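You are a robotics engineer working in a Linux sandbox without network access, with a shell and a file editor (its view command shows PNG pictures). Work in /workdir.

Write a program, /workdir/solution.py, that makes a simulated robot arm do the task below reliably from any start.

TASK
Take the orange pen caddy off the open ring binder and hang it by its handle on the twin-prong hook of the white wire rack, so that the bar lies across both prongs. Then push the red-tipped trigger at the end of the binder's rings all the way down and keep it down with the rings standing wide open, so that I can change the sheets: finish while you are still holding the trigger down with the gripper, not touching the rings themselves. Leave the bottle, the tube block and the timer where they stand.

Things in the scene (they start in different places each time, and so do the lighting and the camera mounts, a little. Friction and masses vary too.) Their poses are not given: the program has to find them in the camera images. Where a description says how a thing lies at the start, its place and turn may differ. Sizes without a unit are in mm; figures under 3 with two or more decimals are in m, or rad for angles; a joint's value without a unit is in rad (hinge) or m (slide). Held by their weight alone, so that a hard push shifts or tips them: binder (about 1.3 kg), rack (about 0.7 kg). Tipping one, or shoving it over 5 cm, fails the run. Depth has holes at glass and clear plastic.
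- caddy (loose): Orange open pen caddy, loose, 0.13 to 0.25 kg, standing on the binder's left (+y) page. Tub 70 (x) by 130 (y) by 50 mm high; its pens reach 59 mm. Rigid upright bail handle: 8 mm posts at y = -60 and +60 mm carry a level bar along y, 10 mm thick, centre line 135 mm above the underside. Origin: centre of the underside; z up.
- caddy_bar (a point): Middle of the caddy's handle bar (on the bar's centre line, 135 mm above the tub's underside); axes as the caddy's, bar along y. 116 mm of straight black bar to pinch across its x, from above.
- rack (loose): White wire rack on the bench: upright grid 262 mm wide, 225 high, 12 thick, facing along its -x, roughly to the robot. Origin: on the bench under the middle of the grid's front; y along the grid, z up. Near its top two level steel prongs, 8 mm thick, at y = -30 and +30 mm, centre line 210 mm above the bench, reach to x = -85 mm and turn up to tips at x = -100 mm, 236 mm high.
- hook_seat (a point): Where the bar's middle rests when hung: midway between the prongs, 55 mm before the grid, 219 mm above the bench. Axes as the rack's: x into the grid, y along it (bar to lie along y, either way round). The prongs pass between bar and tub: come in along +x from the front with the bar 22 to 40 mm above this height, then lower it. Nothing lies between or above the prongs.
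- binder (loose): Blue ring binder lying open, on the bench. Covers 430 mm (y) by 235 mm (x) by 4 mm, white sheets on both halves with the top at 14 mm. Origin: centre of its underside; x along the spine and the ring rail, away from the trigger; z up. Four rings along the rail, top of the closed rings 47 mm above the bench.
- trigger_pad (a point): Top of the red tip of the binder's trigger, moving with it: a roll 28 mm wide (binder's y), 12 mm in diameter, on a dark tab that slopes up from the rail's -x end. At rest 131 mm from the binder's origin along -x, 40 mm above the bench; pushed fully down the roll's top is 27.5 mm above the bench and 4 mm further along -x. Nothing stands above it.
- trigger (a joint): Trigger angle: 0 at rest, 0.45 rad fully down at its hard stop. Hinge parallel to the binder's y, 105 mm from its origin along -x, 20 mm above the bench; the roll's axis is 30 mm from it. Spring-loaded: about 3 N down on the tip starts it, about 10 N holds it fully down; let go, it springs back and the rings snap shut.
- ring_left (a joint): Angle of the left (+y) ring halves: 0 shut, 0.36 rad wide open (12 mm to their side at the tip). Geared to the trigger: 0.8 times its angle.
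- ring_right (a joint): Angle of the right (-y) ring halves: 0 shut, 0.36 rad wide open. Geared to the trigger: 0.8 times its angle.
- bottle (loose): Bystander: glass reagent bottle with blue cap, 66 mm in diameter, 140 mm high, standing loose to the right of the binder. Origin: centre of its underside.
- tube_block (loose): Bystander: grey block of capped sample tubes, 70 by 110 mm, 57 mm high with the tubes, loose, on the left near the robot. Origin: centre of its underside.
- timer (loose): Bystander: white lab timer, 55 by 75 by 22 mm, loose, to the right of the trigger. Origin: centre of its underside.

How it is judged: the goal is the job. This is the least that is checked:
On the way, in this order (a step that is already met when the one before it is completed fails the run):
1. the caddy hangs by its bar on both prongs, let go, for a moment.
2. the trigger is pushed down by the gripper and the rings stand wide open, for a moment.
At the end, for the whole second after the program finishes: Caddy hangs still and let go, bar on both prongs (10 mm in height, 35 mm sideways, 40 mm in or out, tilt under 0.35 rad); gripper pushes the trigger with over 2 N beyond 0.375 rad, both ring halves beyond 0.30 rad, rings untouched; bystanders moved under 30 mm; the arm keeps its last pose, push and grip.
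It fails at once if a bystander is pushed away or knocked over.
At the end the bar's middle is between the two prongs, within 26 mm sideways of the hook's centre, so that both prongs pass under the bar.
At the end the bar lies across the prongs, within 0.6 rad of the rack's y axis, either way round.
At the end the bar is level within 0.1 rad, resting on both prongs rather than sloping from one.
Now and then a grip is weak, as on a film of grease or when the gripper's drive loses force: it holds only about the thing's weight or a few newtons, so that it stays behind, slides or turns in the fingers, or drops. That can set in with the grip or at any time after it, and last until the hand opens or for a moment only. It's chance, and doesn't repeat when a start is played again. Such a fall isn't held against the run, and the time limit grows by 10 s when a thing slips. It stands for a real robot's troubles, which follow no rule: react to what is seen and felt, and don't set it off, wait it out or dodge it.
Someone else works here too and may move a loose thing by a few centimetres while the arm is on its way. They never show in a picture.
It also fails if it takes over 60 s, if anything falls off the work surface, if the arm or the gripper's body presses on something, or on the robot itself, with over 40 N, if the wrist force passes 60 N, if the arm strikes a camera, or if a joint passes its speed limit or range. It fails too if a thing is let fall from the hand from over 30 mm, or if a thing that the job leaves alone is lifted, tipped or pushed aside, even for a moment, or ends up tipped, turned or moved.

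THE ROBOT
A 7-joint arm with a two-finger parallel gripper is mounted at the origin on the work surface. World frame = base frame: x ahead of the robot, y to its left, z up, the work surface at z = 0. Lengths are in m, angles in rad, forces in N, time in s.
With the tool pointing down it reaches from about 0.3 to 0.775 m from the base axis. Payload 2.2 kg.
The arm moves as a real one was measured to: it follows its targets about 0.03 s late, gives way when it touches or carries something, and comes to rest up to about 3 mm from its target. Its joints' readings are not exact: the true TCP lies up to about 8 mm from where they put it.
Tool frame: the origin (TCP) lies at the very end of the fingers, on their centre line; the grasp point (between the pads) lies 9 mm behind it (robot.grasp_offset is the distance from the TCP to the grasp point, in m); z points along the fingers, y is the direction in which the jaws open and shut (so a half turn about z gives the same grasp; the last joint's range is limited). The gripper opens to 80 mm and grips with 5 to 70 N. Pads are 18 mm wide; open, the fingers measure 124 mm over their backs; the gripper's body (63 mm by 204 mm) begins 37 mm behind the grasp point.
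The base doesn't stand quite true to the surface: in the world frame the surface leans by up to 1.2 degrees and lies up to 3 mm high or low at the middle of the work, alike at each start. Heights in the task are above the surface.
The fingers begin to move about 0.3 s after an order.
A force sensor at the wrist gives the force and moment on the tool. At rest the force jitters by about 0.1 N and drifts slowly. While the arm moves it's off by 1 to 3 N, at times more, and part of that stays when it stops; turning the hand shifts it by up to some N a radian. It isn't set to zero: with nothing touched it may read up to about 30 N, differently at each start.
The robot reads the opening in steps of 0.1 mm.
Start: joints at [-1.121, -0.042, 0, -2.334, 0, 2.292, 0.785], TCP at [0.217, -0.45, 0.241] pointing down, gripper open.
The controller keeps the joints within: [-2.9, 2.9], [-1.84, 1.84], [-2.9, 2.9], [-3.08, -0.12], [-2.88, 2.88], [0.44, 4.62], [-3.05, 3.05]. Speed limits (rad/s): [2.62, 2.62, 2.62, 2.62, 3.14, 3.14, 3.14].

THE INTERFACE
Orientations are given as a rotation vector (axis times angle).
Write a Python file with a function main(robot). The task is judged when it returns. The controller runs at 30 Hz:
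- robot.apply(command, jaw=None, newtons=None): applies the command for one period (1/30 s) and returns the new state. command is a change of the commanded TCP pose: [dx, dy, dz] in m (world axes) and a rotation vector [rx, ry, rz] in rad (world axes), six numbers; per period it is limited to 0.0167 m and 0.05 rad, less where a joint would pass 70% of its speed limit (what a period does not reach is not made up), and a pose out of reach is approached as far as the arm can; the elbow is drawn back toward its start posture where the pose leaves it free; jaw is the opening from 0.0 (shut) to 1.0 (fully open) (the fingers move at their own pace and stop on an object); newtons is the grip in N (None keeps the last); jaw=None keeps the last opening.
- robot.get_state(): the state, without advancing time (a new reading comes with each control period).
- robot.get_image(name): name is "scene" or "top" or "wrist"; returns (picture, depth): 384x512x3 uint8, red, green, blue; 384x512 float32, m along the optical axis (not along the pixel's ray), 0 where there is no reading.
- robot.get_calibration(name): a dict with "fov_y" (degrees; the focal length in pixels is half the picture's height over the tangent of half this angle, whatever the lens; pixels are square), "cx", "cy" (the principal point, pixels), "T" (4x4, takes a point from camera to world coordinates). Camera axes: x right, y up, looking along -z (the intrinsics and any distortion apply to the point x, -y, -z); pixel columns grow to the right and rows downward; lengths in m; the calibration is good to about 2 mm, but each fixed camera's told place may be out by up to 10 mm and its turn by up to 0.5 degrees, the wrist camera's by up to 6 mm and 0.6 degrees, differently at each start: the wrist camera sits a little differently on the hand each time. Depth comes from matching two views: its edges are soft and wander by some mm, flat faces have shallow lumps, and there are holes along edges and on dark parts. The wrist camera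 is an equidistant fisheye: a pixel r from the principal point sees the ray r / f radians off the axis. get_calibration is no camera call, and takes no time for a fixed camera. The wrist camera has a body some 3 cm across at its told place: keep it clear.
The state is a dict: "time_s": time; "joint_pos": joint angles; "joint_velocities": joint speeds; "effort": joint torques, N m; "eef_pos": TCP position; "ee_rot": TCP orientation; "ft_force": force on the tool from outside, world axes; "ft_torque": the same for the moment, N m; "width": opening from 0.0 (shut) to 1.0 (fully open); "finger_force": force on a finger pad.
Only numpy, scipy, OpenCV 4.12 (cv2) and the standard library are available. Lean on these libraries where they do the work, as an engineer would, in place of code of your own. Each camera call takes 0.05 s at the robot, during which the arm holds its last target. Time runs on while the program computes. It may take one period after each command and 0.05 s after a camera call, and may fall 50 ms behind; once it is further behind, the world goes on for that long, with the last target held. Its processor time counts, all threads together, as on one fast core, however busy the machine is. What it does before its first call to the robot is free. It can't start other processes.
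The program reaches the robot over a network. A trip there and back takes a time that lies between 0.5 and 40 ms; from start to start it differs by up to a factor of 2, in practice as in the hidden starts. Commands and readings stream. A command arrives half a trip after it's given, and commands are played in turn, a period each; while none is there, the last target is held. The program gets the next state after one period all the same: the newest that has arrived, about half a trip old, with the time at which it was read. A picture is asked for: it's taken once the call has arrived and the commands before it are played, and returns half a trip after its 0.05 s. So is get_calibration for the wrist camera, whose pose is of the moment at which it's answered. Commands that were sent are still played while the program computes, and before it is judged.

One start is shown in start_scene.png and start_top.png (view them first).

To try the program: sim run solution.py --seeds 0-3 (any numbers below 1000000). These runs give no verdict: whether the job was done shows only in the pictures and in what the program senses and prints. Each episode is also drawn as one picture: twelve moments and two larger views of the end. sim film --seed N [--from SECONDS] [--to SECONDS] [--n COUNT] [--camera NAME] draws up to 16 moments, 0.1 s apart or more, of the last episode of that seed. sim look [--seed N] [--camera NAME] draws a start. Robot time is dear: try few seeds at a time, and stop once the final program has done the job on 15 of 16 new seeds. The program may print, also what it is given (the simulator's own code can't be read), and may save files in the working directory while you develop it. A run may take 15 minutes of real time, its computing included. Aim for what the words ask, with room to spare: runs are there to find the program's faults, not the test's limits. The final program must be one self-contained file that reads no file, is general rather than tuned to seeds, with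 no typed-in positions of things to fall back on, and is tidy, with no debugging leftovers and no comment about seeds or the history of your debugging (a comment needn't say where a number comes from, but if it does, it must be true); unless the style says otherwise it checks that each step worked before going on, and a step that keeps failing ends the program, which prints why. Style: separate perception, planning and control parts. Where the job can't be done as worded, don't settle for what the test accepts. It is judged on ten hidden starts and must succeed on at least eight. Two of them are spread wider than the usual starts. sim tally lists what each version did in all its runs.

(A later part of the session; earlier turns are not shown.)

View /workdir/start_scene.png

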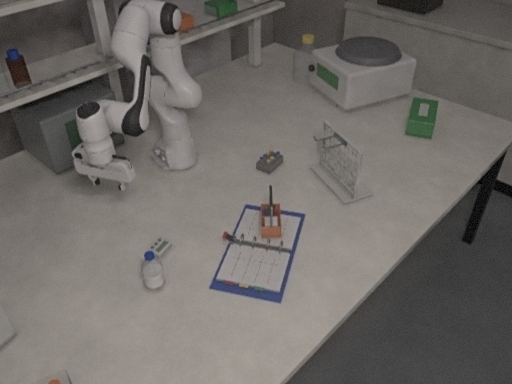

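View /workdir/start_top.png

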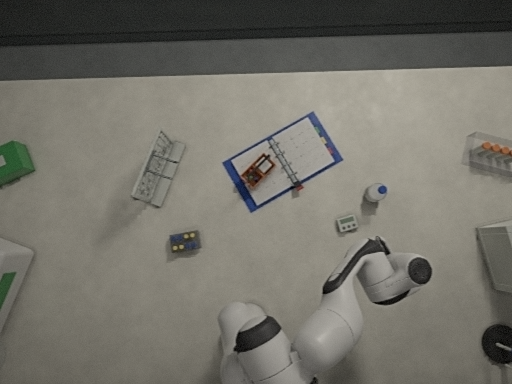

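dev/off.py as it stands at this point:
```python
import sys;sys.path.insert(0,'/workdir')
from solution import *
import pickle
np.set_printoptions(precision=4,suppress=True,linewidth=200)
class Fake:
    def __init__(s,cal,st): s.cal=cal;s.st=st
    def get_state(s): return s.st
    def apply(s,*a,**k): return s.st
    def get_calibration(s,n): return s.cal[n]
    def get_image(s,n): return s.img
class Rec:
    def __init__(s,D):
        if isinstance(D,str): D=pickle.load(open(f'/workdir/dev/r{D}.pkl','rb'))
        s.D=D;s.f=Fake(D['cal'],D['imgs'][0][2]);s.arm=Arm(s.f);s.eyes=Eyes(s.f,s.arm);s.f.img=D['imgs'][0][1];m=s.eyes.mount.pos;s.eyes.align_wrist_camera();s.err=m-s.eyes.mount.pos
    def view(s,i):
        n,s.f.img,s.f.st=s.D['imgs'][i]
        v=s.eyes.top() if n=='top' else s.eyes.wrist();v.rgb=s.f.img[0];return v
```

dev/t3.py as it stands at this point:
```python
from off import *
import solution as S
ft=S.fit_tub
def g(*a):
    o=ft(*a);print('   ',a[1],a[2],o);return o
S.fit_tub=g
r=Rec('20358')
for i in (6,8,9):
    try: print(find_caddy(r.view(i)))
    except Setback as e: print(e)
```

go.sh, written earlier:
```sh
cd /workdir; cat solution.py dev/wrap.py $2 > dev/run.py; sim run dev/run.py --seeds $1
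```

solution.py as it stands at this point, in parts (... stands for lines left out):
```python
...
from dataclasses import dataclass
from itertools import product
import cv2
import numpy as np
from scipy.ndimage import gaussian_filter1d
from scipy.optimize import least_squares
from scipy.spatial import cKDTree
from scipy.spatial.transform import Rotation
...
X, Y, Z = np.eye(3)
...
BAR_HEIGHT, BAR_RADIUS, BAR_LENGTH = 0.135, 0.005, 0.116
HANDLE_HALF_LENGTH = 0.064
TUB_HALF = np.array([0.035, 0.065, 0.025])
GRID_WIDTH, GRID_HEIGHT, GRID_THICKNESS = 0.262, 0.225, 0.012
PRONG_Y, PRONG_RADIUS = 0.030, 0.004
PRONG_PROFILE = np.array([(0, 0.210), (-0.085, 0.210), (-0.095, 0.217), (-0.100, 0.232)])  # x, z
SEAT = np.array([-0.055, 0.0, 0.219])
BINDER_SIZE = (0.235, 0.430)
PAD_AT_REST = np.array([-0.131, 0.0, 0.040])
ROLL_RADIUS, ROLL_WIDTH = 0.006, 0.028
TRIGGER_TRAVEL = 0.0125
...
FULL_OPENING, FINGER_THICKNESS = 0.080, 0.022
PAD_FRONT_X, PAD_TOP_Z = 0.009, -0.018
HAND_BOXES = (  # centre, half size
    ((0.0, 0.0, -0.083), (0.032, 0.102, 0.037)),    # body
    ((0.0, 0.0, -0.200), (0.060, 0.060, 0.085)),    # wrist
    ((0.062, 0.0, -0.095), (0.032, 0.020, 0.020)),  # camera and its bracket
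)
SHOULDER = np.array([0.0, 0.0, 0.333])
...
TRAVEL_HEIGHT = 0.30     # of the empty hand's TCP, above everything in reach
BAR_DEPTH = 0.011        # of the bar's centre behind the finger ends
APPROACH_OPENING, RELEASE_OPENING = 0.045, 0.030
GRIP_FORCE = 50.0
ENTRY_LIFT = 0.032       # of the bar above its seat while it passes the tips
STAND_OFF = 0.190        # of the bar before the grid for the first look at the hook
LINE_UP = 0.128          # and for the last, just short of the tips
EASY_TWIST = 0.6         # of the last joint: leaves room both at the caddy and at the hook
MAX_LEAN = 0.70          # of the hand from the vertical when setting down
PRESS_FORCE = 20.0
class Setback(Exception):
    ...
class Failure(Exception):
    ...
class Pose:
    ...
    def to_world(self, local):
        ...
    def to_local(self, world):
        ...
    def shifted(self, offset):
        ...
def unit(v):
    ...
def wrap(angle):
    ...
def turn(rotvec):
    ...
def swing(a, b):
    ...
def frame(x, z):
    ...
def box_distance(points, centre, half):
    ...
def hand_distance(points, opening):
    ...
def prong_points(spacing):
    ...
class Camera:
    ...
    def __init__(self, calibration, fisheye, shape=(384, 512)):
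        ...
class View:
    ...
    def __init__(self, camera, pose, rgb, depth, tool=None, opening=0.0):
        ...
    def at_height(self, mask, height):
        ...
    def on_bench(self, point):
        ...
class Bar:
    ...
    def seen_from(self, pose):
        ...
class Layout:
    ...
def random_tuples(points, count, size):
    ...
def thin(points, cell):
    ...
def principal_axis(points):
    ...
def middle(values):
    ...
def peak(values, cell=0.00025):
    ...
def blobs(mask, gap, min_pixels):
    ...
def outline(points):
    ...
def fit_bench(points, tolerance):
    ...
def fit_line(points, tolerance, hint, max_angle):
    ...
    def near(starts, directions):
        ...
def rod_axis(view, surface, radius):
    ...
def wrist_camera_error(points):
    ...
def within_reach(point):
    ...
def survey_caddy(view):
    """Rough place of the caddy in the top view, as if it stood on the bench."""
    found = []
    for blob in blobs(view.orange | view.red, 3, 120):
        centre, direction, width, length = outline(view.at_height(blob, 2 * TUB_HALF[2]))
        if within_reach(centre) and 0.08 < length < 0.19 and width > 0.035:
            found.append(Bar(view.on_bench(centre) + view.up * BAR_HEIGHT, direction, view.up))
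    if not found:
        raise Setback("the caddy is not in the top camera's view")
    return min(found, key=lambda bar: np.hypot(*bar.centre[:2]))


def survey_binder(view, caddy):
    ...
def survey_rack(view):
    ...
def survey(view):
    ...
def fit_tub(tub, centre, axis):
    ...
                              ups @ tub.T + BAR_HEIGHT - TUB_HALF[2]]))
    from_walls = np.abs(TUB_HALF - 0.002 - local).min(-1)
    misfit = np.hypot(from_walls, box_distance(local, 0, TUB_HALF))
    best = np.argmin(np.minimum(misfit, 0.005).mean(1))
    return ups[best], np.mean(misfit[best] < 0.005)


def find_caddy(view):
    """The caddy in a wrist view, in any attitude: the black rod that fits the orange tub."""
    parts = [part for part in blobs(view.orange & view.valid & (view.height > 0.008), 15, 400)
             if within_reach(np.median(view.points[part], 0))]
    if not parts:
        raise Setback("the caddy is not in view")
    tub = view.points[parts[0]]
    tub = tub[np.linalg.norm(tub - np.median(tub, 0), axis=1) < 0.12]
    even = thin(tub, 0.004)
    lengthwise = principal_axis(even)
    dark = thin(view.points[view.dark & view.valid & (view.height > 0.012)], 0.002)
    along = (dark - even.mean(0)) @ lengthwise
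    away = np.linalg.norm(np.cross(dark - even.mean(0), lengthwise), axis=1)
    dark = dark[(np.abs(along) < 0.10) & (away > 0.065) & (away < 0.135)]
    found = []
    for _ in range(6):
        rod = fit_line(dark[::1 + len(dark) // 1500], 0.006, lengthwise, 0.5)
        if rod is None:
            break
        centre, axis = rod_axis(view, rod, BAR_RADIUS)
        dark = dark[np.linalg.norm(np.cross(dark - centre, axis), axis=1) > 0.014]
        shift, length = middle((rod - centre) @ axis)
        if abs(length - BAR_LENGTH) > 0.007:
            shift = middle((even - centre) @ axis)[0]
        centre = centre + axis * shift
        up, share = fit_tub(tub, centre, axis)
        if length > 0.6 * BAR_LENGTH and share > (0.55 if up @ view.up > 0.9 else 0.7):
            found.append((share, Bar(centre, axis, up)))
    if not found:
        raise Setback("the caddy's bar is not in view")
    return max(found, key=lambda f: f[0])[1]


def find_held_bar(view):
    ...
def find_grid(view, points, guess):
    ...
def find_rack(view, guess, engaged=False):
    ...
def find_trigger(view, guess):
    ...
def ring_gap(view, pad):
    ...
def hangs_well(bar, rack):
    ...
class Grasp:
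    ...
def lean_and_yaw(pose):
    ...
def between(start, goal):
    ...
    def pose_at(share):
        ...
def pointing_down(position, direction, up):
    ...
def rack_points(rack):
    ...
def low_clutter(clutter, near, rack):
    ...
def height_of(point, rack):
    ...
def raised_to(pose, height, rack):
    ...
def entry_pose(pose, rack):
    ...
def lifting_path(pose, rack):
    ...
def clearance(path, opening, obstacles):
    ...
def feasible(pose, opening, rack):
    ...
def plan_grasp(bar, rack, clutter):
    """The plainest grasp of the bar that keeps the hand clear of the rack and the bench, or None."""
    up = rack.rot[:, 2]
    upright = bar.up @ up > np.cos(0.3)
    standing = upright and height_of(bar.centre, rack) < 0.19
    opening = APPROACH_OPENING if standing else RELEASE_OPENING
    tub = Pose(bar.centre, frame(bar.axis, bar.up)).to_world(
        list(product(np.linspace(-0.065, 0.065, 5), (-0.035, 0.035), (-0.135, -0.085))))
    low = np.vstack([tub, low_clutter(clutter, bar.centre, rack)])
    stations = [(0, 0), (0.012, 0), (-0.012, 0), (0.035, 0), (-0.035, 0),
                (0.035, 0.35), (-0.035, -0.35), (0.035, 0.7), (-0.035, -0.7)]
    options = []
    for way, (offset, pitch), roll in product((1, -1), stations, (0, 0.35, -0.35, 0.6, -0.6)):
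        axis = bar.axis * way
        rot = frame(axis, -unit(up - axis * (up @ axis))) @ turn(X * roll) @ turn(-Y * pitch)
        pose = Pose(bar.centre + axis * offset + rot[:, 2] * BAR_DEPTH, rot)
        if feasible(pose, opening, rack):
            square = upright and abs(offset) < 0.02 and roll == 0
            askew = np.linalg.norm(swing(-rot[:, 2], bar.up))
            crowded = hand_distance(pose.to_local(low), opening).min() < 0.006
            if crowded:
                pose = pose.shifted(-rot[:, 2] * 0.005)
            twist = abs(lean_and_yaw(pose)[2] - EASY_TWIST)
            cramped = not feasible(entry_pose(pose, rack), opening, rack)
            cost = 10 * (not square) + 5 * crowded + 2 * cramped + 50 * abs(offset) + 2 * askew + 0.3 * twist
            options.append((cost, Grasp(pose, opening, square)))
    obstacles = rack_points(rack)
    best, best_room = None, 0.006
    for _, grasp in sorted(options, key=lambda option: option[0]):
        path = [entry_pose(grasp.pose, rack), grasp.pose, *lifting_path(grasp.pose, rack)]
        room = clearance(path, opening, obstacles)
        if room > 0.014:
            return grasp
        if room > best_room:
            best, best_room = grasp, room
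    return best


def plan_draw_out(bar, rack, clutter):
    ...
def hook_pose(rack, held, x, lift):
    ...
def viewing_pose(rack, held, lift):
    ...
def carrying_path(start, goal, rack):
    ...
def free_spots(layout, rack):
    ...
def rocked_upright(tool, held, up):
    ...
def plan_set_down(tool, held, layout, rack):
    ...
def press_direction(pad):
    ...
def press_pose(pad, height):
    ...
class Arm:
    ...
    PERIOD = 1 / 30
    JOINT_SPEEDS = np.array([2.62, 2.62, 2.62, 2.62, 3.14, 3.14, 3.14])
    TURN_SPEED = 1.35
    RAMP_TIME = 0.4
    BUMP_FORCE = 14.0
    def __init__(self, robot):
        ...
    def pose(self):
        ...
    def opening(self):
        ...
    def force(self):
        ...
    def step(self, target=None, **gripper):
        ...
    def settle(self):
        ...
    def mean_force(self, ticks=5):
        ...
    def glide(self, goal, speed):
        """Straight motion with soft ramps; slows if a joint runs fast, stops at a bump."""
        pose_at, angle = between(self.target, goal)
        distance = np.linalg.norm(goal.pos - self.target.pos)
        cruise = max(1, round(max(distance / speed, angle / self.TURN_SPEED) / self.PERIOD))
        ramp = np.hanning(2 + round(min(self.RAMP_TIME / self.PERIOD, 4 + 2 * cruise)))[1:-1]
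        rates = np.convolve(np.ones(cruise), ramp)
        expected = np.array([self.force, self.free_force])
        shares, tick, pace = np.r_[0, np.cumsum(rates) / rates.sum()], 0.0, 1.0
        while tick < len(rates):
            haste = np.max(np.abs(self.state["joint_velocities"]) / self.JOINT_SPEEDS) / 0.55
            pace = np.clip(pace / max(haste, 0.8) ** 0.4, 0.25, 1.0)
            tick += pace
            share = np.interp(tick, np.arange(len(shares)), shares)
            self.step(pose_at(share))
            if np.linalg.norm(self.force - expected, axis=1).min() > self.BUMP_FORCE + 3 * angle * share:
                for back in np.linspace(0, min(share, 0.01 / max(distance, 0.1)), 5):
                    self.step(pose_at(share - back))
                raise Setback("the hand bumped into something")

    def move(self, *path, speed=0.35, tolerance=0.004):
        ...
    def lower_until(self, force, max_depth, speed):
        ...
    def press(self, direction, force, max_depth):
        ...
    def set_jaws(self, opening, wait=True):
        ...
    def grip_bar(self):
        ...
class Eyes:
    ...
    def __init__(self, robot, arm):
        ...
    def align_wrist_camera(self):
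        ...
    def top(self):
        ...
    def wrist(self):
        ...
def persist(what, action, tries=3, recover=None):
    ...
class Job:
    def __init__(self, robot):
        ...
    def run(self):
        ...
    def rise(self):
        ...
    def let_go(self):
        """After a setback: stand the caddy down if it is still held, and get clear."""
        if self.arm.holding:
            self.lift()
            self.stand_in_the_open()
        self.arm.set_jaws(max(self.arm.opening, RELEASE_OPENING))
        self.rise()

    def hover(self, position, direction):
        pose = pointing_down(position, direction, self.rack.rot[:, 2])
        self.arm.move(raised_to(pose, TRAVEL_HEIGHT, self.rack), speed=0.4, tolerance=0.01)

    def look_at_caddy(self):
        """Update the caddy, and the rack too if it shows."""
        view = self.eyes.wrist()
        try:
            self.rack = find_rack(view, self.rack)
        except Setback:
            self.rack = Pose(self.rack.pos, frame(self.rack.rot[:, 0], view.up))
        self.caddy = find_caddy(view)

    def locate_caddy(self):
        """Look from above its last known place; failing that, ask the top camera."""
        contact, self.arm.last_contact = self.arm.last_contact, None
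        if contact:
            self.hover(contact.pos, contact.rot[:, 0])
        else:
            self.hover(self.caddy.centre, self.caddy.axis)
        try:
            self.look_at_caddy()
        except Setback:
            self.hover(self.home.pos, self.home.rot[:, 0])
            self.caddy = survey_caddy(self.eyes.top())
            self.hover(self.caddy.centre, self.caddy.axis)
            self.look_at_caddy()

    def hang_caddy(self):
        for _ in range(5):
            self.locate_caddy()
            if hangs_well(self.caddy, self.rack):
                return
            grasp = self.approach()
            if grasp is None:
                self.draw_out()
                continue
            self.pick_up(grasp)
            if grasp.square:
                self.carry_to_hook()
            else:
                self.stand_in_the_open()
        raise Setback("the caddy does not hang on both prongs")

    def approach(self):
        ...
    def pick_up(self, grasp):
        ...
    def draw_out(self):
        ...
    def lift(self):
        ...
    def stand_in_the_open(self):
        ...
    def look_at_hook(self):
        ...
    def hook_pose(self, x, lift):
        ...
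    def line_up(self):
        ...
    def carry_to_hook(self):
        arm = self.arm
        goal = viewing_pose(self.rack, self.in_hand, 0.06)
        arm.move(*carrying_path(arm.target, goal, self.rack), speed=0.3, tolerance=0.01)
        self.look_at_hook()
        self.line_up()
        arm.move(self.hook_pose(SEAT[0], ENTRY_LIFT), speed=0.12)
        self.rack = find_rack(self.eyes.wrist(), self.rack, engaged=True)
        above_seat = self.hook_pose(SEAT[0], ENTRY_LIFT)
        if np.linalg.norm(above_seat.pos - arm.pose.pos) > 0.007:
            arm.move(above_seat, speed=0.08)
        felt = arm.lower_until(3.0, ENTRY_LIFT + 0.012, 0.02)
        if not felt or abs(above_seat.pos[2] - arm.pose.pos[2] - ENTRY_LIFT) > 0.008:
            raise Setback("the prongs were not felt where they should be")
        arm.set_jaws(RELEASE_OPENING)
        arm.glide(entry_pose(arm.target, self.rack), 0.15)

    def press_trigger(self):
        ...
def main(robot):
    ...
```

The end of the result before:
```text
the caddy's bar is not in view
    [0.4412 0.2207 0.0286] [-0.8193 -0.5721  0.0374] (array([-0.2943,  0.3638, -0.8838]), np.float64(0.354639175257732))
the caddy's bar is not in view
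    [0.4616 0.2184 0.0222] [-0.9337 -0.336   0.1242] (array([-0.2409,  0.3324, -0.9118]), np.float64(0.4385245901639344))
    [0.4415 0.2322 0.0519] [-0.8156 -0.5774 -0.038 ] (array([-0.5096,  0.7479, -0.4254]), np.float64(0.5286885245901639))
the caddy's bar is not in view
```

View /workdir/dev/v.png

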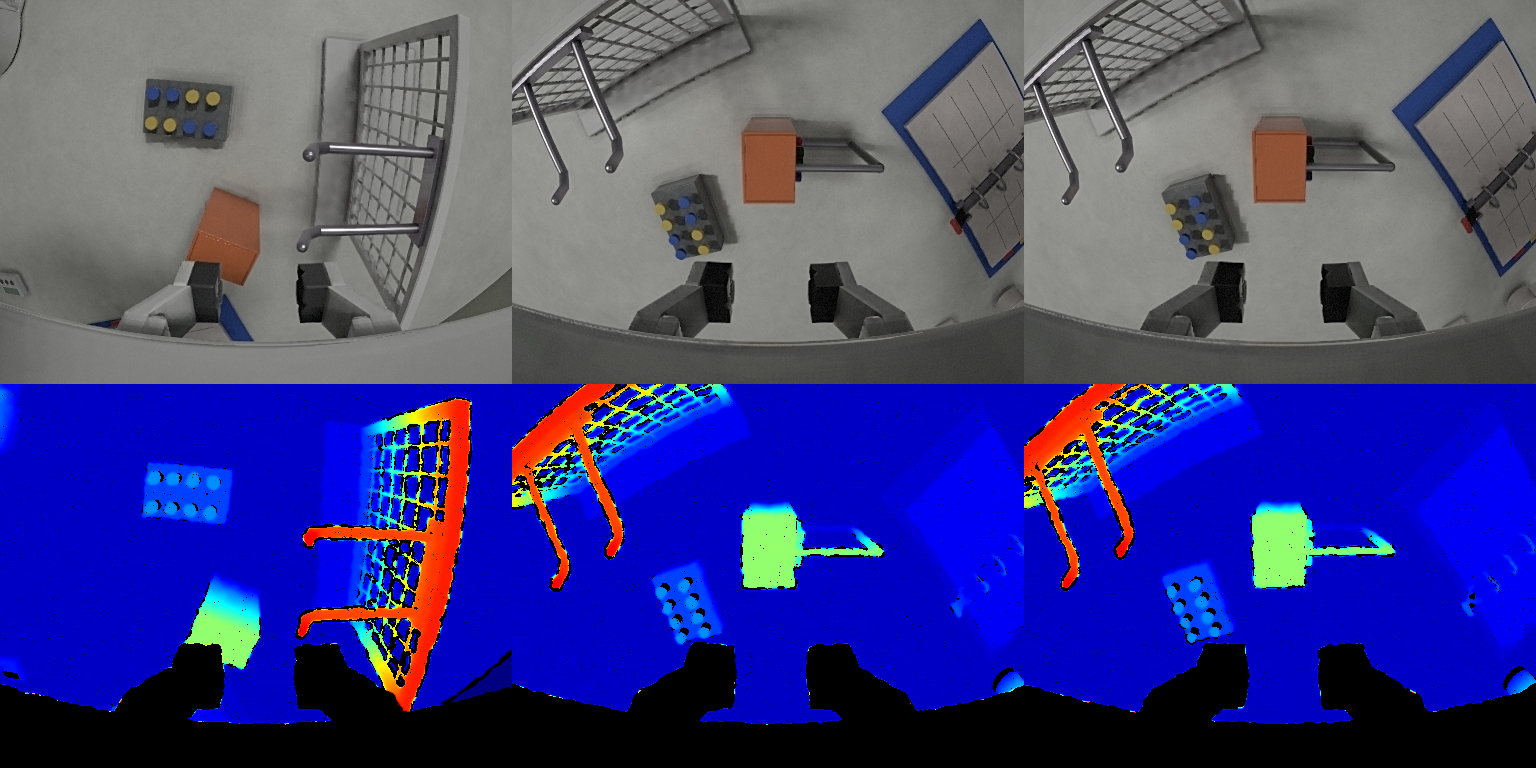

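```bash
cd /workdir; python3 - <<'E'
exec(open('dev/ed.py').read())
between("def find_caddy(view)","    even = thin(tub",'''def find_tub(view):
    """The points of the orange tub in a wrist view."""
    for part in blobs(view.orange & view.valid & (view.height > 0.008), 15, 400):
        tub = view.points[part]
        if within_reach(np.median(tub, 0)):
            return tub[np.linalg.norm(tub - np.median(tub, 0), axis=1) < 0.12]
    raise Setback("the caddy is not in view")


def caddy_on_end(view, tub):
    """A caddy standing on a short end, from its upper end wall and post; else None."""
    wall = tub[np.abs(tub @ view.up - view.level - 2 * TUB_HALF[1] - 0.005) < 0.014]
    if len(wall) < 0.3 * len(tub):
        return None
    centre, _, width, length = outline(wall)
    if not np.allclose((width, length), 2 * TUB_HALF[[2, 0]], atol=0.012):
        return None
    offsets = view.points[view.valid & ~view.orange] - centre
    distance = np.linalg.norm(offsets, axis=1)
    post = offsets[(np.abs(offsets @ view.up + 0.003) < 0.008) & (distance > 0.05) & (distance < 0.11)]
    if len(post) < 30:
        return None
    up = frame(np.median(post, 0), view.up)[:, 0]
    return Bar(centre + up * (BAR_HEIGHT - TUB_HALF[2]) - view.up * TUB_HALF[1], view.up, up)


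def find_caddy(view):
    """The caddy in a wrist view, in any attitude: the black rod that fits the orange tub."""
    tub = find_tub(view)
    on_end = caddy_on_end(view, tub)
    if on_end:
        return on_end
''')
rep("""(0.035, 0.7), (-0.035, -0.7)]
""","""(0.035, 0.7), (-0.035, -0.7)]
    if abs(bar.axis @ up) > 0.8:
        stations, up = [(0.045, 1.0), (-0.045, -1.0), (0.045, 1.25), (-0.045, -1.25)], bar.up
""")
between("    def hover(self","    def hang_caddy",'''    def hover(self, position, direction):
        level = direction if abs(direction[2]) < 0.8 else self.arm.target.rot[:, 0]
        pose = pointing_down(position, level, self.rack.rot[:, 2])
        self.arm.move(raised_to(pose, TRAVEL_HEIGHT, self.rack), speed=0.4, tolerance=0.01)

    def look_at_caddy(self, view):
        """Update the caddy, and the rack too if it shows."""
        try:
            self.rack = find_rack(view, self.rack)
        except Setback:
            self.rack = Pose(self.rack.pos, frame(self.rack.rot[:, 0], view.up))
        self.caddy = find_caddy(view)

    def locate_caddy(self):
        """Look from above its last known place; failing that, from above wherever its tub shows."""
        contact, self.arm.last_contact = self.arm.last_contact, None
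        if contact:
            self.hover(contact.pos, contact.rot[:, 0])
        else:
            self.hover(self.caddy.centre, self.caddy.axis)
        view = self.eyes.wrist()
        try:
            self.look_at_caddy(view)
        except Setback:
            self.hover(self.search_for_tub(view), self.arm.target.rot[:, 0])
            self.look_at_caddy(self.eyes.wrist())

    def search_for_tub(self, view):
        """Where the tub shows in a wrist view, or else to the top camera with the arm out of its way."""
        try:
            return find_tub(view).mean(0)
        except Setback:
            self.hover(self.home.pos, self.home.rot[:, 0])
            return survey_caddy(self.eyes.top()).centre

''')
rep("""            self.look_at_caddy()
            shift""","""            self.look_at_caddy(self.eyes.wrist())
            shift""")
rep("0.08 < length < 0.19 and width","0.06 < length < 0.19 and width")
rep("""            self.hover(self.search_for_tub(view), self.arm.target.rot[:, 0])
""","""            self.caddy = Bar(self.search_for_tub(view), view.tool.rot[:, 0], Z)
            self.hover(self.caddy.centre, self.caddy.axis)
""")
save()
E
cat > dev/t3.py <<'E'
from off import *
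r=Rec('20358');L=survey(r.view(1));K=find_rack(r.view(5),L.rack)
for i in (6,8,9):
    try: b=find_caddy(r.view(i));print(b)
    except Setback as e: print(e)
g=plan_grasp(b,K,L.clutter);print(g,lean_and_yaw(g.pose))
h=b.seen_from(g.pose);p=plan_set_down(lifting_path(g.pose,K)[-1],h,L,K);print(p[-1],p[-1].rot@h.up)
E
python3 dev/t3.py;  bash dev/go.sh 5-5 dev/dD.py
```

```text
the caddy's bar is not in view
Bar(centre=array([0.562 , 0.0458, 0.0711]), axis=array([-0.0212,  0.0137,  0.9997]), up=array([ 0.5091, -0.8604,  0.0225]))
Bar(centre=array([0.562 , 0.0454, 0.0711]), axis=array([-0.0213,  0.0126,  0.9997]), up=array([ 0.5065, -0.862 ,  0.0217]))
Grasp(pose=Pose(pos=array([0.5602, 0.0517, 0.1067]), rot=array([[-0.1631,  0.9834, -0.0795],
       [ 0.8344,  0.1805,  0.5207],
       [ 0.5264,  0.0187, -0.85  ]])), opening=0.03, square=np.False_) (array([ 0.5485,  0.0837, -0.    ]), np.float64(1.7576316595064092), np.float64(0.8801322084636309))
Pose(pos=array([0.4652, 0.0564, 0.1731]), rot=array([[-0.1442,  0.8705,  0.4707],
       [ 0.8331,  0.3634, -0.4169],
       [-0.5339,  0.332 , -0.7776]])) [ 0.1736 -0.3224  0.9306]
seed 5: ran (54.92 s, 0.52 s of it while the program computed)
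  peaks (forces smoothed over 0.04 s; joint_speed as a share of its limit): {'wrist_N': 20.73, 'joint_speed': 0.85}
  printed:
     0.00 [0] wrist_camera_error [0.003  0.0019 0.0031] 
     0.00 [1] survey B [ 0.6651 -0.2128 -0.0015] yaw -0.301 z [-0.0066  0.012 ] C [ 0.6686 -0.0902  0.132 ] R [ 0.519   0.3348 -0.0091] yaw 0.918 z [-0.0066  0.012 ] 
     2.77 [2] find_caddy [ 0.6755 -0.0849  0.1578] ax [-0.6846 -0.7289 -0.0074] up [-0.0306  0.0185  0.9994] 
     2.77 [2] plan_grasp [ 0.6758 -0.085   0.1468] yaw 0.817 z [ 0.0253 -0.0136] sq True 
     4.47 [3] find_caddy [ 0.6758 -0.0839  0.1584] ax [-0.6774 -0.7356 -0.0072] up [-0.0256  0.0138  0.9996] 
     6.95 grip_bar None moved [ 0.      0.0001 -0.    ] dF [-0.1001  0.3198 -0.7929] w 0.0088 ff 50.0
    10.15 [4] find_held_bar [-0.0012 -0.     -0.0122] ax [ 1.     -0.     -0.0001] up [-0.0001  0.0056 -1.    ] 
    10.15 [4] find_rack [0.5225 0.3432 0.0041] yaw 0.946 z [-0.0217  0.0095] 
    11.68 [5] find_held_bar [-0.0011 -0.     -0.0124] ax [ 1.     -0.      0.0074] up [ 0.0074  0.0048 -1.    ] 
    11.68 [5] find_rack [0.5238 0.3439 0.0038] yaw 0.931 z [-0.0214  0.0073] 
    hanging the caddy: harness drop
    15.91 [6] find_rack [0.5249 0.343  0.0033] yaw 0.915 z [-0.0208  0.0071] 
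    15.91 [6] find_caddy X the caddy's bar is not in view
    16.79 [7] find_rack [0.5288 0.3383 0.0031] yaw 0.862 z [-0.0217  0.0092] 
    16.79 [7] find_caddy [0.581  0.0623 0.071 ] ax [-0.0217  0.0092  0.9997] up [ 0.6687 -0.7433  0.0214] 
    16.79 [7] plan_grasp [0.578  0.0681 0.1067] yaw 1.964 z [-0.1834  0.4934] sq False 
    20.12 [8] find_caddy [0.5745 0.0663 0.0704] ax [-0.0183  0.016   0.9997] up [ 0.6662 -0.7454  0.0241] 
    22.48 grip_bar None moved [ 0.0001 -0.     -0.    ] dF [0.0851 0.0144 0.0541] w 0.0087 ff 50.0
    27.18 lower_until True moved [-0.0006  0.0007 -0.0215] dF [-2.0114  2.2065  7.5391] w 0.0087 ff 50.0
    31.52 [9] find_caddy [0.4423 0.0586 0.139 ] ax [-0.6006  0.7992 -0.0211] up [-0.0235  0.0087  0.9997] 
    31.52 [9] plan_grasp [0.4426 0.0584 0.128 ] yaw 2.215 z [ 0.0207 -0.0108] sq True 
    33.67 [10] find_caddy [0.4421 0.0581 0.1384] ax [-0.6018  0.7985 -0.0151] up [-0.0168  0.0063  0.9998] 
    35.58 grip_bar None moved [-0.      0.0001 -0.    ] dF [ 0.0858  0.1323 -0.8441] w 0.0087 ff 50.0
    37.61 [11] find_held_bar [ 0.001  -0.     -0.0124] ax [ 1.     -0.      0.0043] up [ 0.0043 -0.0055 -1.    ] 
    37.61 [11] find_rack [0.5262 0.3411 0.0042] yaw 0.870 z [-0.0218  0.0085] 
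    39.13 [12] find_held_bar [ 0.001  -0.     -0.0125] ax [ 1.     -0.      0.0046] up [ 0.0046 -0.0051 -1.    ] 
    39.13 [12] find_rack [0.5245 0.3432 0.0038] yaw 0.913 z [-0.0216  0.0072] 
    40.86 [13] find_rack [0.5235 0.343  0.0033] yaw 0.911 z [-0.0208  0.0059] 
    42.66 lower_until True moved [-0.0008 -0.0007 -0.0304] dF [-2.0959 -0.8518  5.4007] w 0.0087 ff 50.0
    44.62 [14] find_rack [0.5242 0.3426 0.0037] yaw 0.901 z [-0.0206  0.006 ] 
    44.62 [14] find_caddy [0.4855 0.3015 0.2206] ax [-0.7916  0.6109 -0.0136] up [-0.0132  0.0051  0.9999] 
    44.62 [14] hangs_well True [ 0.0006  0.0005 -0.0016] [-0.0127  0.9999  0.0064] [ 0.0039 -0.0064  1.    ]
    The caddy hangs on both prongs.
    48.67 [15] find_trigger [ 0.5482 -0.1732  0.0486] yaw -0.300 z [-0.0199  0.0187] 
    50.17 [16] find_trigger [ 0.5476 -0.1726  0.0489] yaw -0.295 z [-0.0221  0.0187] 
    53.43 press None moved [-0.0072  0.0019 -0.0192] dF [-8.5037  2.5495 18.735 ] w 0.0005 ff 9.3
    53.52 [17] ring_gap 0.02191558189118921 
    Holding the trigger down with the rings wide open.
    tag 20358
seed 5 drawn, picture: /workdir/pics/film_38_5.png
1 run
```

```bash
cd /workdir; cat > dev/js.py <<'E'
from off import *
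for t in sys.argv[1:]:
    D=pickle.load(open(f'/workdir/dev/r{t}.pkl','rb'));L=D['log']
    r=np.array([abs(l[2]['joint_velocities'])/Arm.JOINT_SPEEDS for l in L]);i=r.max(1).argmax()
    for c,k,s in L[i-8:i+5]: print(t,f"{s['time_s']:.2f}",np.round(c*1e3,1),np.round(s['joint_pos'],2),np.round(s['joint_velocities']/Arm.JOINT_SPEEDS,2))
E
python3 dev/js.py 20358 52870
```

```text
20358 28.62 [-0.7  0.4  1.  -0.  -0.   0. ] [-0.97 -0.59  1.35 -2.9  -0.55  3.18 -0.27] [ 0.01  0.01 -0.02 -0.    0.   -0.   -0.01]
20358 28.65 [-1.3  0.8  1.9 -0.  -0.   0. ] [-0.97 -0.59  1.34 -2.9  -0.55  3.18 -0.27] [ 0.06  0.01 -0.07 -0.01  0.   -0.01 -0.02]
20358 28.68 [-2.1  1.3  3.1 -0.1 -0.1  0.1] [-0.96 -0.59  1.33 -2.9  -0.55  3.18 -0.28] [ 0.16  0.02 -0.16 -0.02  0.   -0.05 -0.03]
20358 28.72 [-3.1  1.8  4.5 -0.1 -0.1  0.1] [-0.94 -0.59  1.31 -2.9  -0.55  3.17 -0.28] [ 0.31  0.03 -0.3  -0.04  0.   -0.1  -0.05]
20358 28.75 [-4.   2.3  5.8 -0.1 -0.1  0.1] [-0.91 -0.59  1.28 -2.91 -0.55  3.16 -0.29] [ 0.5   0.04 -0.45 -0.06  0.02 -0.17 -0.07]
20358 28.78 [-4.8  2.8  7.  -0.1 -0.1  0.1] [-0.85 -0.58  1.24 -2.91 -0.55  3.14 -0.29] [ 0.67  0.03 -0.57 -0.08  0.05 -0.24 -0.09]
20358 28.82 [-5.1  3.   7.4 -0.1 -0.1  0.1] [-0.79 -0.58  1.18 -2.92 -0.54  3.11 -0.3 ] [ 0.79  0.01 -0.62 -0.09  0.09 -0.29 -0.1 ]
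20358 28.85 [-4.7  2.7  6.8 -0.1 -0.1  0.1] [-0.72 -0.58  1.13 -2.93 -0.53  3.08 -0.32] [ 0.84 -0.01 -0.63 -0.09  0.12 -0.32 -0.1 ]
20358 28.88 [-4.1  2.4  5.9 -0.1 -0.1  0.1] [-0.65 -0.58  1.08 -2.94 -0.52  3.04 -0.33] [ 0.84 -0.04 -0.6  -0.09  0.15 -0.33 -0.11]
20358 28.92 [-3.5  2.   5.1 -0.1 -0.1  0.1] [-0.57 -0.59  1.03 -2.94 -0.5   3.01 -0.34] [ 0.8  -0.08 -0.56 -0.09  0.16 -0.33 -0.11]
20358 28.95 [-3.   1.8  4.4 -0.1 -0.1  0.1] [-0.51 -0.6   0.98 -2.95 -0.48  2.97 -0.35] [ 0.72 -0.12 -0.49 -0.08  0.16 -0.3  -0.11]
20358 28.98 [-2.7  1.6  4.  -0.1 -0.1  0.1] [-0.45 -0.61  0.94 -2.96 -0.47  2.94 -0.36] [ 0.61 -0.14 -0.42 -0.07  0.15 -0.26 -0.1 ]
20358 29.02 [-2.6  1.5  3.8 -0.1 -0.1  0.1] [-0.4  -0.62  0.91 -2.96 -0.45  2.92 -0.37] [ 0.5  -0.14 -0.35 -0.06  0.13 -0.22 -0.09]
52870 32.23 [-0.3  0.3  0.  -1.2 -1.4  0.3] [-0.38  0.9   0.28 -0.85  0.39  1.08  0.8 ] [-0.01 -0.    0.01 -0.01 -0.01  0.01  0.  ]
52870 32.26 [-0.7  0.9  0.  -3.2 -3.8  0.8] [-0.38  0.9   0.28 -0.85  0.39  1.09  0.8 ] [-0.01 -0.03  0.01 -0.06 -0.01  0.04 -0.  ]
52870 32.29 [-1.3  1.7  0.  -6.3 -7.3  1.5] [-0.38  0.89  0.28 -0.86  0.39  1.09  0.8 ] [-0.01 -0.09  0.   -0.16 -0.02  0.1  -0.04]
52870 32.33 [ -2.2   2.7   0.  -10.3 -11.9   2.4] [-0.39  0.88  0.28 -0.88  0.39  1.11  0.79] [-0.01 -0.19  0.   -0.32 -0.04  0.18 -0.09]
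52870 32.36 [ -3.1   3.9   0.  -14.8 -17.1   3.6] [-0.39  0.86  0.28 -0.92  0.38  1.13  0.78] [-0.   -0.31 -0.   -0.49 -0.06  0.28 -0.13]
52870 32.39 [ -4.    5.1   0.  -19.4 -22.1   4.8] [-0.39  0.82  0.28 -0.97  0.37  1.16  0.77] [ 0.   -0.42  0.   -0.64 -0.08  0.35 -0.14]
52870 32.42 [ -4.6   5.8   0.  -22.  -24.9   5.6] [-0.38  0.78  0.28 -1.03  0.37  1.2   0.75] [ 0.02 -0.51  0.   -0.74 -0.09  0.4  -0.14]
52870 32.46 [ -4.6   5.7   0.  -22.  -24.7   5.8] [-0.38  0.74  0.28 -1.1   0.36  1.25  0.74] [ 0.04 -0.56 -0.   -0.79 -0.09  0.42 -0.13]
52870 32.49 [ -4.2   5.3   0.  -20.4 -22.6   5.4] [-0.38  0.69  0.28 -1.16  0.35  1.29  0.73] [ 0.07 -0.58 -0.   -0.79 -0.1   0.43 -0.11]
52870 32.52 [ -3.7   4.7   0.  -18.2 -20.    5. ] [-0.37  0.64  0.28 -1.23  0.34  1.34  0.72] [ 0.08 -0.56 -0.   -0.76 -0.09  0.42 -0.09]
52870 32.56 [ -3.4   4.2   0.  -16.5 -17.9   4.6] [-0.36  0.59  0.28 -1.3   0.33  1.38  0.71] [ 0.09 -0.52 -0.   -0.69 -0.08  0.39 -0.06]
52870 32.59 [ -3.1   3.9   0.  -15.2 -16.3   4.3] [-0.36  0.55  0.28 -1.35  0.32  1.42  0.7 ] [ 0.09 -0.44 -0.   -0.61 -0.06  0.35 -0.05]
52870 32.62 [ -3.    3.8   0.  -14.8 -15.7   4.2] [-0.35  0.51  0.28 -1.4   0.31  1.45  0.7 ] [ 0.08 -0.37 -0.   -0.52 -0.05  0.31 -0.04]
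```

```bash
cd /workdir; python3 - <<'E'
exec(open('dev/ed.py').read())
between("        cruise = max(1","        rates = np.convolve",'''        leaning = min(-self.target.rot[2, 2], -goal.rot[2, 2]) < np.cos(0.3)
        ticks_per_second = (1.4 if leaning else 1.0) / self.PERIOD
        cruise = max(1, round(max(distance / speed, angle / self.TURN_SPEED) * ticks_per_second))
        ramp = np.hanning(2 + round(min(self.RAMP_TIME * ticks_per_second, 4 + 2 * cruise)))[1:-1]
''')
rep("ENTRY_LIFT + 0.012, 0.02)","ENTRY_LIFT + 0.012, 0.017)")
save()
E
bash dev/go.sh 7-14 | grep -v -E 'plan_grasp|wrist_camera|drawn|survey'
```

```text
seed 7: ran (32.98 s, 0.42 s of it while the program computed)
  peaks (forces smoothed over 0.04 s; joint_speed as a share of its limit): {'wrist_N': 20.42, 'joint_speed': 0.37}
  printed:
     3.38 [2] find_caddy [0.6484 0.0461 0.1554] ax [-0.0453 -0.9989  0.0152] up [-0.0171  0.016   0.9997] 
     5.04 [3] find_caddy [0.6473 0.0462 0.1557] ax [-0.037  -0.9992  0.0145] up [-0.0306  0.0156  0.9994] 
     7.47 grip_bar None moved [ 0.  0. -0.] dF [-0.2691  0.0812  0.0467] w 0.0087 ff 50.0
    hanging the caddy: the caddy slipped out of the fingers
     9.83 [4] find_caddy [0.6483 0.0473 0.1555] ax [-0.0422 -0.999   0.0125] up [-0.0293  0.0138  0.9995] 
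    11.09 [5] find_caddy [0.6471 0.0464 0.1555] ax [-0.0387 -0.9992  0.0117] up [-0.0285  0.0128  0.9995] 
    12.99 grip_bar None moved [ 0. -0.  0.] dF [ 0.146   0.0157 -0.3528] w 0.0087 ff 50.0
    16.08 [6] find_held_bar [ 0.0028 -0.     -0.0123] ax [ 1.     -0.      0.0064] up [ 0.0064  0.0032 -1.    ] 
    16.08 [6] find_rack [0.4762 0.3006 0.0037] yaw 0.913 z [-0.0275  0.0139] 
    17.65 [7] find_held_bar [ 0.0028 -0.     -0.0123] ax [ 0.9999 -0.      0.0106] up [ 0.0106  0.0002 -0.9999] 
    17.65 [7] find_rack [0.4752 0.3025 0.0033] yaw 0.939 z [-0.0264  0.0117] 
    19.43 [8] find_rack [0.4753 0.3023 0.0026] yaw 0.936 z [-0.0261  0.0101] 
    21.60 lower_until True moved [-0.0009 -0.0006 -0.0319] dF [-1.1143 -0.5265  3.8891] w 0.0087 ff 50.0
    23.57 [9] find_rack [0.4758 0.3016 0.0032] yaw 0.935 z [-0.0262  0.0106] 
    23.57 [9] find_caddy [0.4357 0.2607 0.2203] ax [-0.8098  0.5863 -0.0211] up [-0.0263 -0.0003  0.9997] 
    23.57 [9] hangs_well True [-0.0002  0.002  -0.0013] [-0.0091  0.9999  0.0063] [-0.0089 -0.0064  0.9999]
    The caddy hangs on both prongs.
    27.68 [10] find_trigger [ 0.4933 -0.0339  0.0452] yaw -0.376 z [-0.0142  0.0137] 
    28.71 [11] find_trigger [ 0.4933 -0.0334  0.046 ] yaw -0.356 z [-0.0144  0.013 ] 
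    31.51 press None moved [-0.0074  0.0026 -0.0199] dF [-7.6693  1.411  18.3896] w 0.0005 ff 9.4
    31.60 [12] ring_gap 0.021825540906927184 
    Holding the trigger down with the rings wide open.
    tag 00382
seed 8: ran (27.62 s, 0.4 s of it while the program computed)
  peaks (forces smoothed over 0.04 s; joint_speed as a share of its limit): {'wrist_N': 19.98, 'joint_speed': 0.34}
  printed:
     3.40 [2] find_caddy [0.6187 0.0408 0.1557] ax [-0.113   0.9933 -0.0231] up [-0.0297  0.0199  0.9994] 
     5.06 [3] find_caddy [0.617  0.0415 0.1555] ax [-0.1173  0.9929 -0.0182] up [-0.0315  0.0146  0.9994] 
     7.53 grip_bar None moved [ 0.  0. -0.] dF [-0.2294 -0.0052  0.2436] w 0.0087 ff 50.0
    10.56 [4] find_held_bar [ 0.0007 -0.     -0.0126] ax [ 1.    -0.     0.002] up [ 0.002   0.0032 -1.    ] 
    10.56 [4] find_rack [0.4779 0.2888 0.0052] yaw 0.929 z [-0.0262  0.0084] 
    12.22 [5] find_held_bar [ 0.0007 -0.     -0.0124] ax [ 1.     -0.     -0.0011] up [-0.0011 -0.0012 -1.    ] 
    12.22 [5] find_rack [0.4783 0.2899 0.0044] yaw 0.923 z [-0.026   0.0059] 
    14.01 [6] find_rack [0.4781 0.29   0.0034] yaw 0.917 z [-0.0253  0.0049] 
    16.21 lower_until True moved [-0.0008 -0.0005 -0.0323] dF [-0.8548 -0.525   3.7582] w 0.0087 ff 50.0
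    18.17 [7] find_rack [0.4783 0.2899 0.0041] yaw 0.915 z [-0.0255  0.0053] 
    18.17 [7] find_caddy [0.439  0.247  0.2209] ax [-0.7988  0.6013 -0.0192] up [-0.0244 -0.0005  0.9997] 
    18.17 [7] hangs_well True [-0.0005 -0.0001 -0.0015] [-0.0112  0.9999  0.0044] [-0.0039 -0.0044  1.    ]
    The caddy hangs on both prongs.
    21.78 [8] find_trigger [ 0.4966 -0.1159  0.0473] yaw 0.249 z [-0.0195  0.0229] 
    23.34 [9] find_trigger [ 0.496  -0.1147  0.0476] yaw 0.260 z [-0.022   0.0216] 
    26.18 press None moved [-0.0072 -0.0028 -0.0202] dF [-7.193   0.8886 18.4156] w 0.0005 ff 9.3
    26.27 [10] ring_gap 0.02215012792729762 
    Holding the trigger down with the rings wide open.
    tag 04893
seed 9: ran (28.99 s, 0.33 s of it while the program computed)
  peaks (forces smoothed over 0.04 s; joint_speed as a share of its limit): {'wrist_N': 20.73, 'joint_speed': 0.35}
  printed:
     3.92 [2] find_caddy [ 0.6137 -0.0178  0.1572] ax [-0.7295  0.6838 -0.0143] up [-0.0173  0.0024  0.9998] 
     5.62 [3] find_caddy [ 0.6143 -0.0187  0.1566] ax [-0.7319  0.6812 -0.0139] up [-0.0131  0.0063  0.9999] 
     8.09 grip_bar None moved [0.0001 0.     0.    ] dF [ 0.2706 -0.0291 -0.9897] w 0.0087 ff 50.0
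    11.65 [4] find_held_bar [ 0.0022 -0.     -0.0119] ax [ 0.9999 -0.      0.0105] up [ 0.0105 -0.0074 -0.9999] 
    11.65 [4] find_rack [0.462  0.2692 0.0048] yaw 0.855 z [-0.0174  0.0068] 
    13.17 [5] find_held_bar [ 0.0022 -0.     -0.012 ] ax [ 0.9999 -0.      0.0129] up [ 0.0129 -0.0088 -0.9999] 
    13.17 [5] find_rack [0.464  0.2696 0.0042] yaw 0.827 z [-0.0176  0.0048] 
    14.97 [6] find_rack [0.4637 0.2708 0.0037] yaw 0.839 z [-0.0172  0.0032] 
    17.14 lower_until True moved [-0.0009 -0.0005 -0.032 ] dF [-1.0515 -0.6224  3.8765] w 0.0087 ff 50.0
    19.12 [7] find_rack [0.4641 0.2702 0.0049] yaw 0.831 z [-0.0173  0.0033] 
    19.12 [7] find_caddy [0.4221 0.2305 0.2215] ax [-0.738   0.6748 -0.0087] up [-0.0119 -0.0001  0.9999] 
    19.12 [7] hangs_well True [-0.0006  0.0011 -0.0019] [0.0006 1.     0.0063] [ 0.0011 -0.0063  1.    ]
    The caddy hangs on both prongs.
    22.52 [8] find_trigger [ 0.5334 -0.1988  0.0501] yaw 0.394 z [-0.0277  0.0163] 
    24.04 [9] find_trigger [ 0.532  -0.1984  0.0498] yaw 0.397 z [-0.0273  0.0169] 
    27.54 press None moved [-0.0075 -0.0039 -0.0204] dF [-8.8561  1.0153 18.738 ] w 0.0005 ff 9.4
    27.62 [10] ring_gap 0.02174216393368568 
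    Holding the trigger down with the rings wide open.
    tag 02776
seed 10: ran (27.13 s, 0.38 s of it while the program computed)
  peaks (forces smoothed over 0.04 s; joint_speed as a share of its limit): {'wrist_N': 20.04, 'joint_speed': 0.37}
  printed:
     3.56 [2] find_caddy [0.5718 0.0524 0.1554] ax [-0.3383  0.9408 -0.0205] up [-0.0185  0.0151  0.9997] 
     5.28 [3] find_caddy [0.5716 0.0525 0.1548] ax [-0.338   0.9411 -0.0122] up [-0.021   0.0055  0.9998] 
     7.74 grip_bar None moved [ 0.0001  0.     -0.0001] dF [ 0.4261  0.0906 -0.5267] w 0.0087 ff 50.0
    10.40 [4] find_held_bar [ 0.0026 -0.     -0.0087] ax [ 1.     -0.      0.0041] up [ 0.0041 -0.0239 -0.9997] 
    10.40 [4] find_rack [0.5084 0.3228 0.0032] yaw 0.933 z [-0.0178  0.015 ] 
    11.92 [5] find_held_bar [ 0.0024 -0.     -0.0079] ax [ 1.     -0.     -0.0023] up [-0.0023 -0.0563 -0.9984] 
    11.92 [5] find_rack [0.5082 0.3255 0.003 ] yaw 0.951 z [-0.0178  0.0133] 
    13.79 [6] find_rack [0.5077 0.326  0.0029] yaw 0.959 z [-0.0173  0.0116] 
    15.93 lower_until True moved [-0.0006 -0.0008 -0.0311] dF [-0.647  -0.7146  3.1579] w 0.0089 ff 41.6
    18.07 [7] find_rack [0.5079 0.325  0.004 ] yaw 0.958 z [-0.0174  0.0119] 
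    18.07 [7] find_caddy [0.47   0.2835 0.2214] ax [-0.8159  0.5776 -0.025 ] up [-0.0282  0.0035  0.9996] 
    18.07 [7] hangs_well True [-0.0007  0.0025 -0.0015] [ 0.0035  1.     -0.0039] [-0.0131  0.004   0.9999]
    The caddy hangs on both prongs.
    21.96 [8] find_trigger [ 0.4421 -0.0596  0.0464] yaw -0.010 z [-0.02    0.0106] 
    22.98 [9] find_trigger [ 0.4412 -0.0598  0.046 ] yaw 0.003 z [-0.0184  0.009 ] 
    25.75 press None moved [-0.0075 -0.0002 -0.0203] dF [-7.7864  0.5185 18.5683] w 0.0005 ff 9.3
    25.83 [10] ring_gap 0.021514999911678476 
    Holding the trigger down with the rings wide open.
    tag 20517
seed 11: ran (27.62 s, 0.19 s of it while the program computed)
  peaks (forces smoothed over 0.04 s; joint_speed as a share of its limit): {'wrist_N': 20.24, 'joint_speed': 0.47}
  printed:
     2.80 [2] find_caddy [ 0.6997 -0.0781  0.1591] ax [-0.7041 -0.7101 -0.0012] up [-0.0342  0.0322  0.9989] 
     4.42 [3] find_caddy [ 0.7005 -0.0752  0.1585] ax [-0.7031 -0.711   0.0002] up [-0.0269  0.0269  0.9993] 
     6.88 grip_bar None moved [ 0.      0.0001 -0.    ] dF [-0.2375  0.115  -0.4617] w 0.0087 ff 50.0
    10.14 [4] find_held_bar [-0.0022 -0.     -0.0128] ax [ 1.     -0.      0.0071] up [ 0.0071  0.0121 -0.9999] 
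    10.14 [4] find_rack [0.5503 0.2866 0.0065] yaw 1.036 z [-0.0277  0.0061] 
    11.74 [5] find_held_bar [-0.0021 -0.     -0.0129] ax [ 0.9999 -0.      0.0114] up [ 0.0114  0.0086 -0.9999] 
    11.74 [5] find_rack [0.5504 0.2879 0.0056] yaw 1.036 z [-0.0272  0.0039] 
    13.47 [6] find_rack [0.5499 0.2882 0.0045] yaw 1.043 z [-0.0269  0.0027] 
    15.63 lower_until True moved [-0.0006 -0.0005 -0.0315] dF [-0.0837 -0.3645  3.3286] w 0.0087 ff 50.0
    17.58 [7] find_rack [0.5513 0.2883 0.0054] yaw 1.032 z [-0.0269  0.0026] 
    17.58 [7] find_caddy [0.5179 0.24   0.2222] ax [-0.8593  0.5111 -0.0216] up [-0.0266 -0.0024  0.9996] 
    17.58 [7] hangs_well True [-0.0011 -0.0015 -0.0016] [-0.0024  1.      0.0028] [-0.0041 -0.0028  1.    ]
    The caddy hangs on both prongs.
    21.75 [8] find_trigger [ 0.5504 -0.159   0.0491] yaw -0.402 z [-0.0149  0.0245] 
    23.23 [9] find_trigger [ 0.5503 -0.1575  0.0489] yaw -0.405 z [-0.0153  0.0241] 
    26.23 press None moved [-0.0071  0.0028 -0.02  ] dF [-7.8011  2.7558 18.7946] w 0.0005 ff 9.2
    26.32 [10] ring_gap 0.021942312666097998 
    Holding the trigger down with the rings wide open.
    tag 86839
seed 12: ran (28.74 s, 0.48 s of it while the program computed)
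  peaks (forces smoothed over 0.04 s; joint_speed as a share of its limit): {'wrist_N': 20.98, 'joint_speed': 0.51}
  printed:
     2.94 [2] find_caddy [ 0.7088 -0.043   0.1592] ax [-0.8299 -0.5577 -0.014 ] up [-0.0246  0.0115  0.9996] 
     4.65 [3] find_caddy [ 0.709  -0.0433  0.1585] ax [-0.823 -0.568 -0.007] up [-0.0228  0.0207  0.9995] 
     7.17 grip_bar None moved [ 0.      0.0001 -0.    ] dF [-0.0036 -0.0184 -1.1427] w 0.0088 ff 50.0
    10.64 [4] find_held_bar [-0.0007 -0.     -0.0121] ax [ 1.     -0.      0.0086] up [ 0.0086  0.0083 -0.9999] 
    10.64 [4] find_rack [0.6612 0.2848 0.0056] yaw 1.059 z [-0.0207  0.0169] 
    12.23 [5] find_held_bar [-0.0007 -0.     -0.0121] ax [ 1.     -0.      0.0072] up [ 0.0072  0.0025 -1.    ] 
    12.23 [5] find_rack [0.6619 0.2862 0.0058] yaw 1.050 z [-0.0209  0.0154] 
    14.06 [6] find_rack [0.662  0.2866 0.0058] yaw 1.044 z [-0.0209  0.0137] 
    16.19 lower_until True moved [-0.0006 -0.0004 -0.0314] dF [-1.1805 -0.4595  4.0993] w 0.0088 ff 50.0
    18.16 [7] find_rack [0.662  0.2865 0.0068] yaw 1.046 z [-0.0208  0.0137] 
    18.16 [7] find_caddy [0.6305 0.2412 0.2239] ax [-0.8714  0.4904 -0.0149] up [-0.0114  0.01    0.9999] 
    18.16 [7] hangs_well True [-0.0003 -0.0009 -0.0019] [-0.0126  0.9999  0.01  ] [ 0.0015 -0.01    0.9999]
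    The caddy hangs on both prongs.
    22.48 [8] find_trigger [ 0.5486 -0.0744  0.0484] yaw -0.583 z [-0.0214  0.0104] 
    24.01 [9] find_trigger [ 0.5474 -0.0745  0.0478] yaw -0.590 z [-0.0246  0.0126] 
    27.27 press None moved [-0.0066  0.0046 -0.0201] dF [-8.6435  2.6475 18.6919] w 0.0005 ff 9.4
    27.37 [10] ring_gap 0.021424401308879563 
    Holding the trigger down with the rings wide open.
    tag 70773
seed 13: ran (27.48 s, 0.43 s of it while the program computed)
  peaks (forces smoothed over 0.04 s; joint_speed as a share of its limit): {'wrist_N': 20.67, 'joint_speed': 0.41}; upsets: ['rack was moved 32 mm at 3.9 s']
  printed:
     3.06 [2] find_rack [0.5606 0.3078 0.0033] yaw 1.164 z [-0.0283  0.0104] 
     3.06 [2] find_caddy [0.6111 0.1042 0.1557] ax [-0.4899 -0.8717 -0.0126] up [-0.0411  0.0086  0.9991] 
     4.81 [3] find_caddy [0.6093 0.1034 0.1551] ax [-0.4892 -0.8721 -0.0125] up [-0.038   0.007   0.9993] 
     7.28 grip_bar None moved [ 0.      0.0001 -0.    ] dF [-0.4922  0.0859  0.0449] w 0.0087 ff 50.0
    10.79 [4] find_held_bar [ 0.0013 -0.     -0.0068] ax [1.     0.     0.0067] up [ 0.0067  0.0057 -1.    ] 
    10.79 [4] find_rack [0.5405 0.282  0.0058] yaw 1.137 z [-0.0183  0.0047] 
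    11.70 [5] find_held_bar [ 0.0005 -0.     -0.0054] ax [0.9976 0.     0.0692] up [ 0.0691  0.0588 -0.9959] 
    11.70 [5] find_rack [0.5387 0.2842 0.0053] yaw 1.162 z [-0.0182  0.0037] 
    13.45 [6] find_rack [0.5381 0.2851 0.0046] yaw 1.181 z [-0.0179  0.0024] 
    15.68 lower_until True moved [-0.0005 -0.0002 -0.0315] dF [-0.7031 -0.1792  3.9156] w 0.0087 ff 50.0
    18.00 [7] find_rack [0.539  0.2848 0.0057] yaw 1.166 z [-0.0178  0.0021] 
    18.00 [7] find_caddy [0.5128 0.2339 0.2228] ax [-0.9171  0.3984 -0.014 ] up [-0.0154 -0.0003  0.9999] 
    18.00 [7] hangs_well True [-0.001   0.0003 -0.0016] [0.0046 1.     0.0031] [-0.0012 -0.0031  1.    ]
    The caddy hangs on both prongs.
    22.01 [8] find_trigger [ 0.5097 -0.0292  0.0475] yaw -0.030 z [-0.0256  0.019 ] 
    23.16 [9] find_trigger [ 0.5084 -0.0286  0.047 ] yaw -0.018 z [-0.0297  0.0196] 
    26.02 press None moved [-0.0081 -0.0003 -0.0206] dF [-8.8679  0.9193 18.6409] w 0.0005 ff 9.3
    26.11 [10] ring_gap 0.021812425513377164 
    Holding the trigger down with the rings wide open.
    tag 33365
seed 14: ran (27.57 s, 0.34 s of it while the program computed)
  peaks (forces smoothed over 0.04 s; joint_speed as a share of its limit): {'wrist_N': 20.04, 'joint_speed': 0.37}
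  printed:
     3.50 [2] find_caddy [0.5903 0.0543 0.1565] ax [-0.2466  0.969  -0.0142] up [-0.0163  0.0105  0.9998] 
     5.13 [3] find_caddy [0.5903 0.0546 0.1554] ax [-0.2504  0.968  -0.016 ] up [-0.0171  0.0121  0.9998] 
     7.60 grip_bar None moved [0. 0. 0.] dF [-0.4168 -0.0469  0.0417] w 0.0087 ff 50.0
    10.93 [4] find_held_bar [-0.0026 -0.     -0.0099] ax [ 0.9982 -0.      0.0603] up [ 0.0603 -0.0295 -0.9977] 
    10.93 [4] find_rack [0.4914 0.3015 0.0042] yaw 0.827 z [-0.0168  0.0124] 
    12.48 [5] find_held_bar [-0.0026 -0.     -0.0097] ax [0.9982 0.     0.0605] up [ 0.0605 -0.0302 -0.9977] 
    12.48 [5] find_rack [0.492  0.3037 0.0037] yaw 0.834 z [-0.0164  0.011 ] 
    14.30 [6] find_rack [0.4917 0.3043 0.0034] yaw 0.839 z [-0.0161  0.0098] 
    16.43 lower_until True moved [-0.0009 -0.0006 -0.0313] dF [-0.3302 -0.8932  3.6305] w 0.0087 ff 50.0
    18.39 [7] find_rack [0.4944 0.3019 0.0053] yaw 0.823 z [-0.0167  0.0091] 
    18.39 [7] find_caddy [0.4532 0.2634 0.222 ] ax [-0.7298  0.6834 -0.0195] up [-0.0164  0.011   0.9998] 
    18.39 [7] hangs_well True [-0.0003 -0.     -0.002 ] [ 0.0046  1.     -0.0011] [0.0015 0.0011 1.    ]
    The caddy hangs on both prongs.
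    22.10 [8] find_trigger [ 0.4576 -0.0767  0.0478] yaw 0.017 z [-0.0225  0.0117] 
    23.29 [9] find_trigger [ 0.4566 -0.0769  0.0468] yaw 0.017 z [-0.0222  0.011 ] 
    26.12 press None moved [-0.0073 -0.0005 -0.0207] dF [-6.5617  0.7404 18.7682] w 0.0005 ff 9.5
    26.22 [10] ring_gap 0.021763325521984192 
    Holding the trigger down with the rings wide open.
    tag 74980
8 run
```

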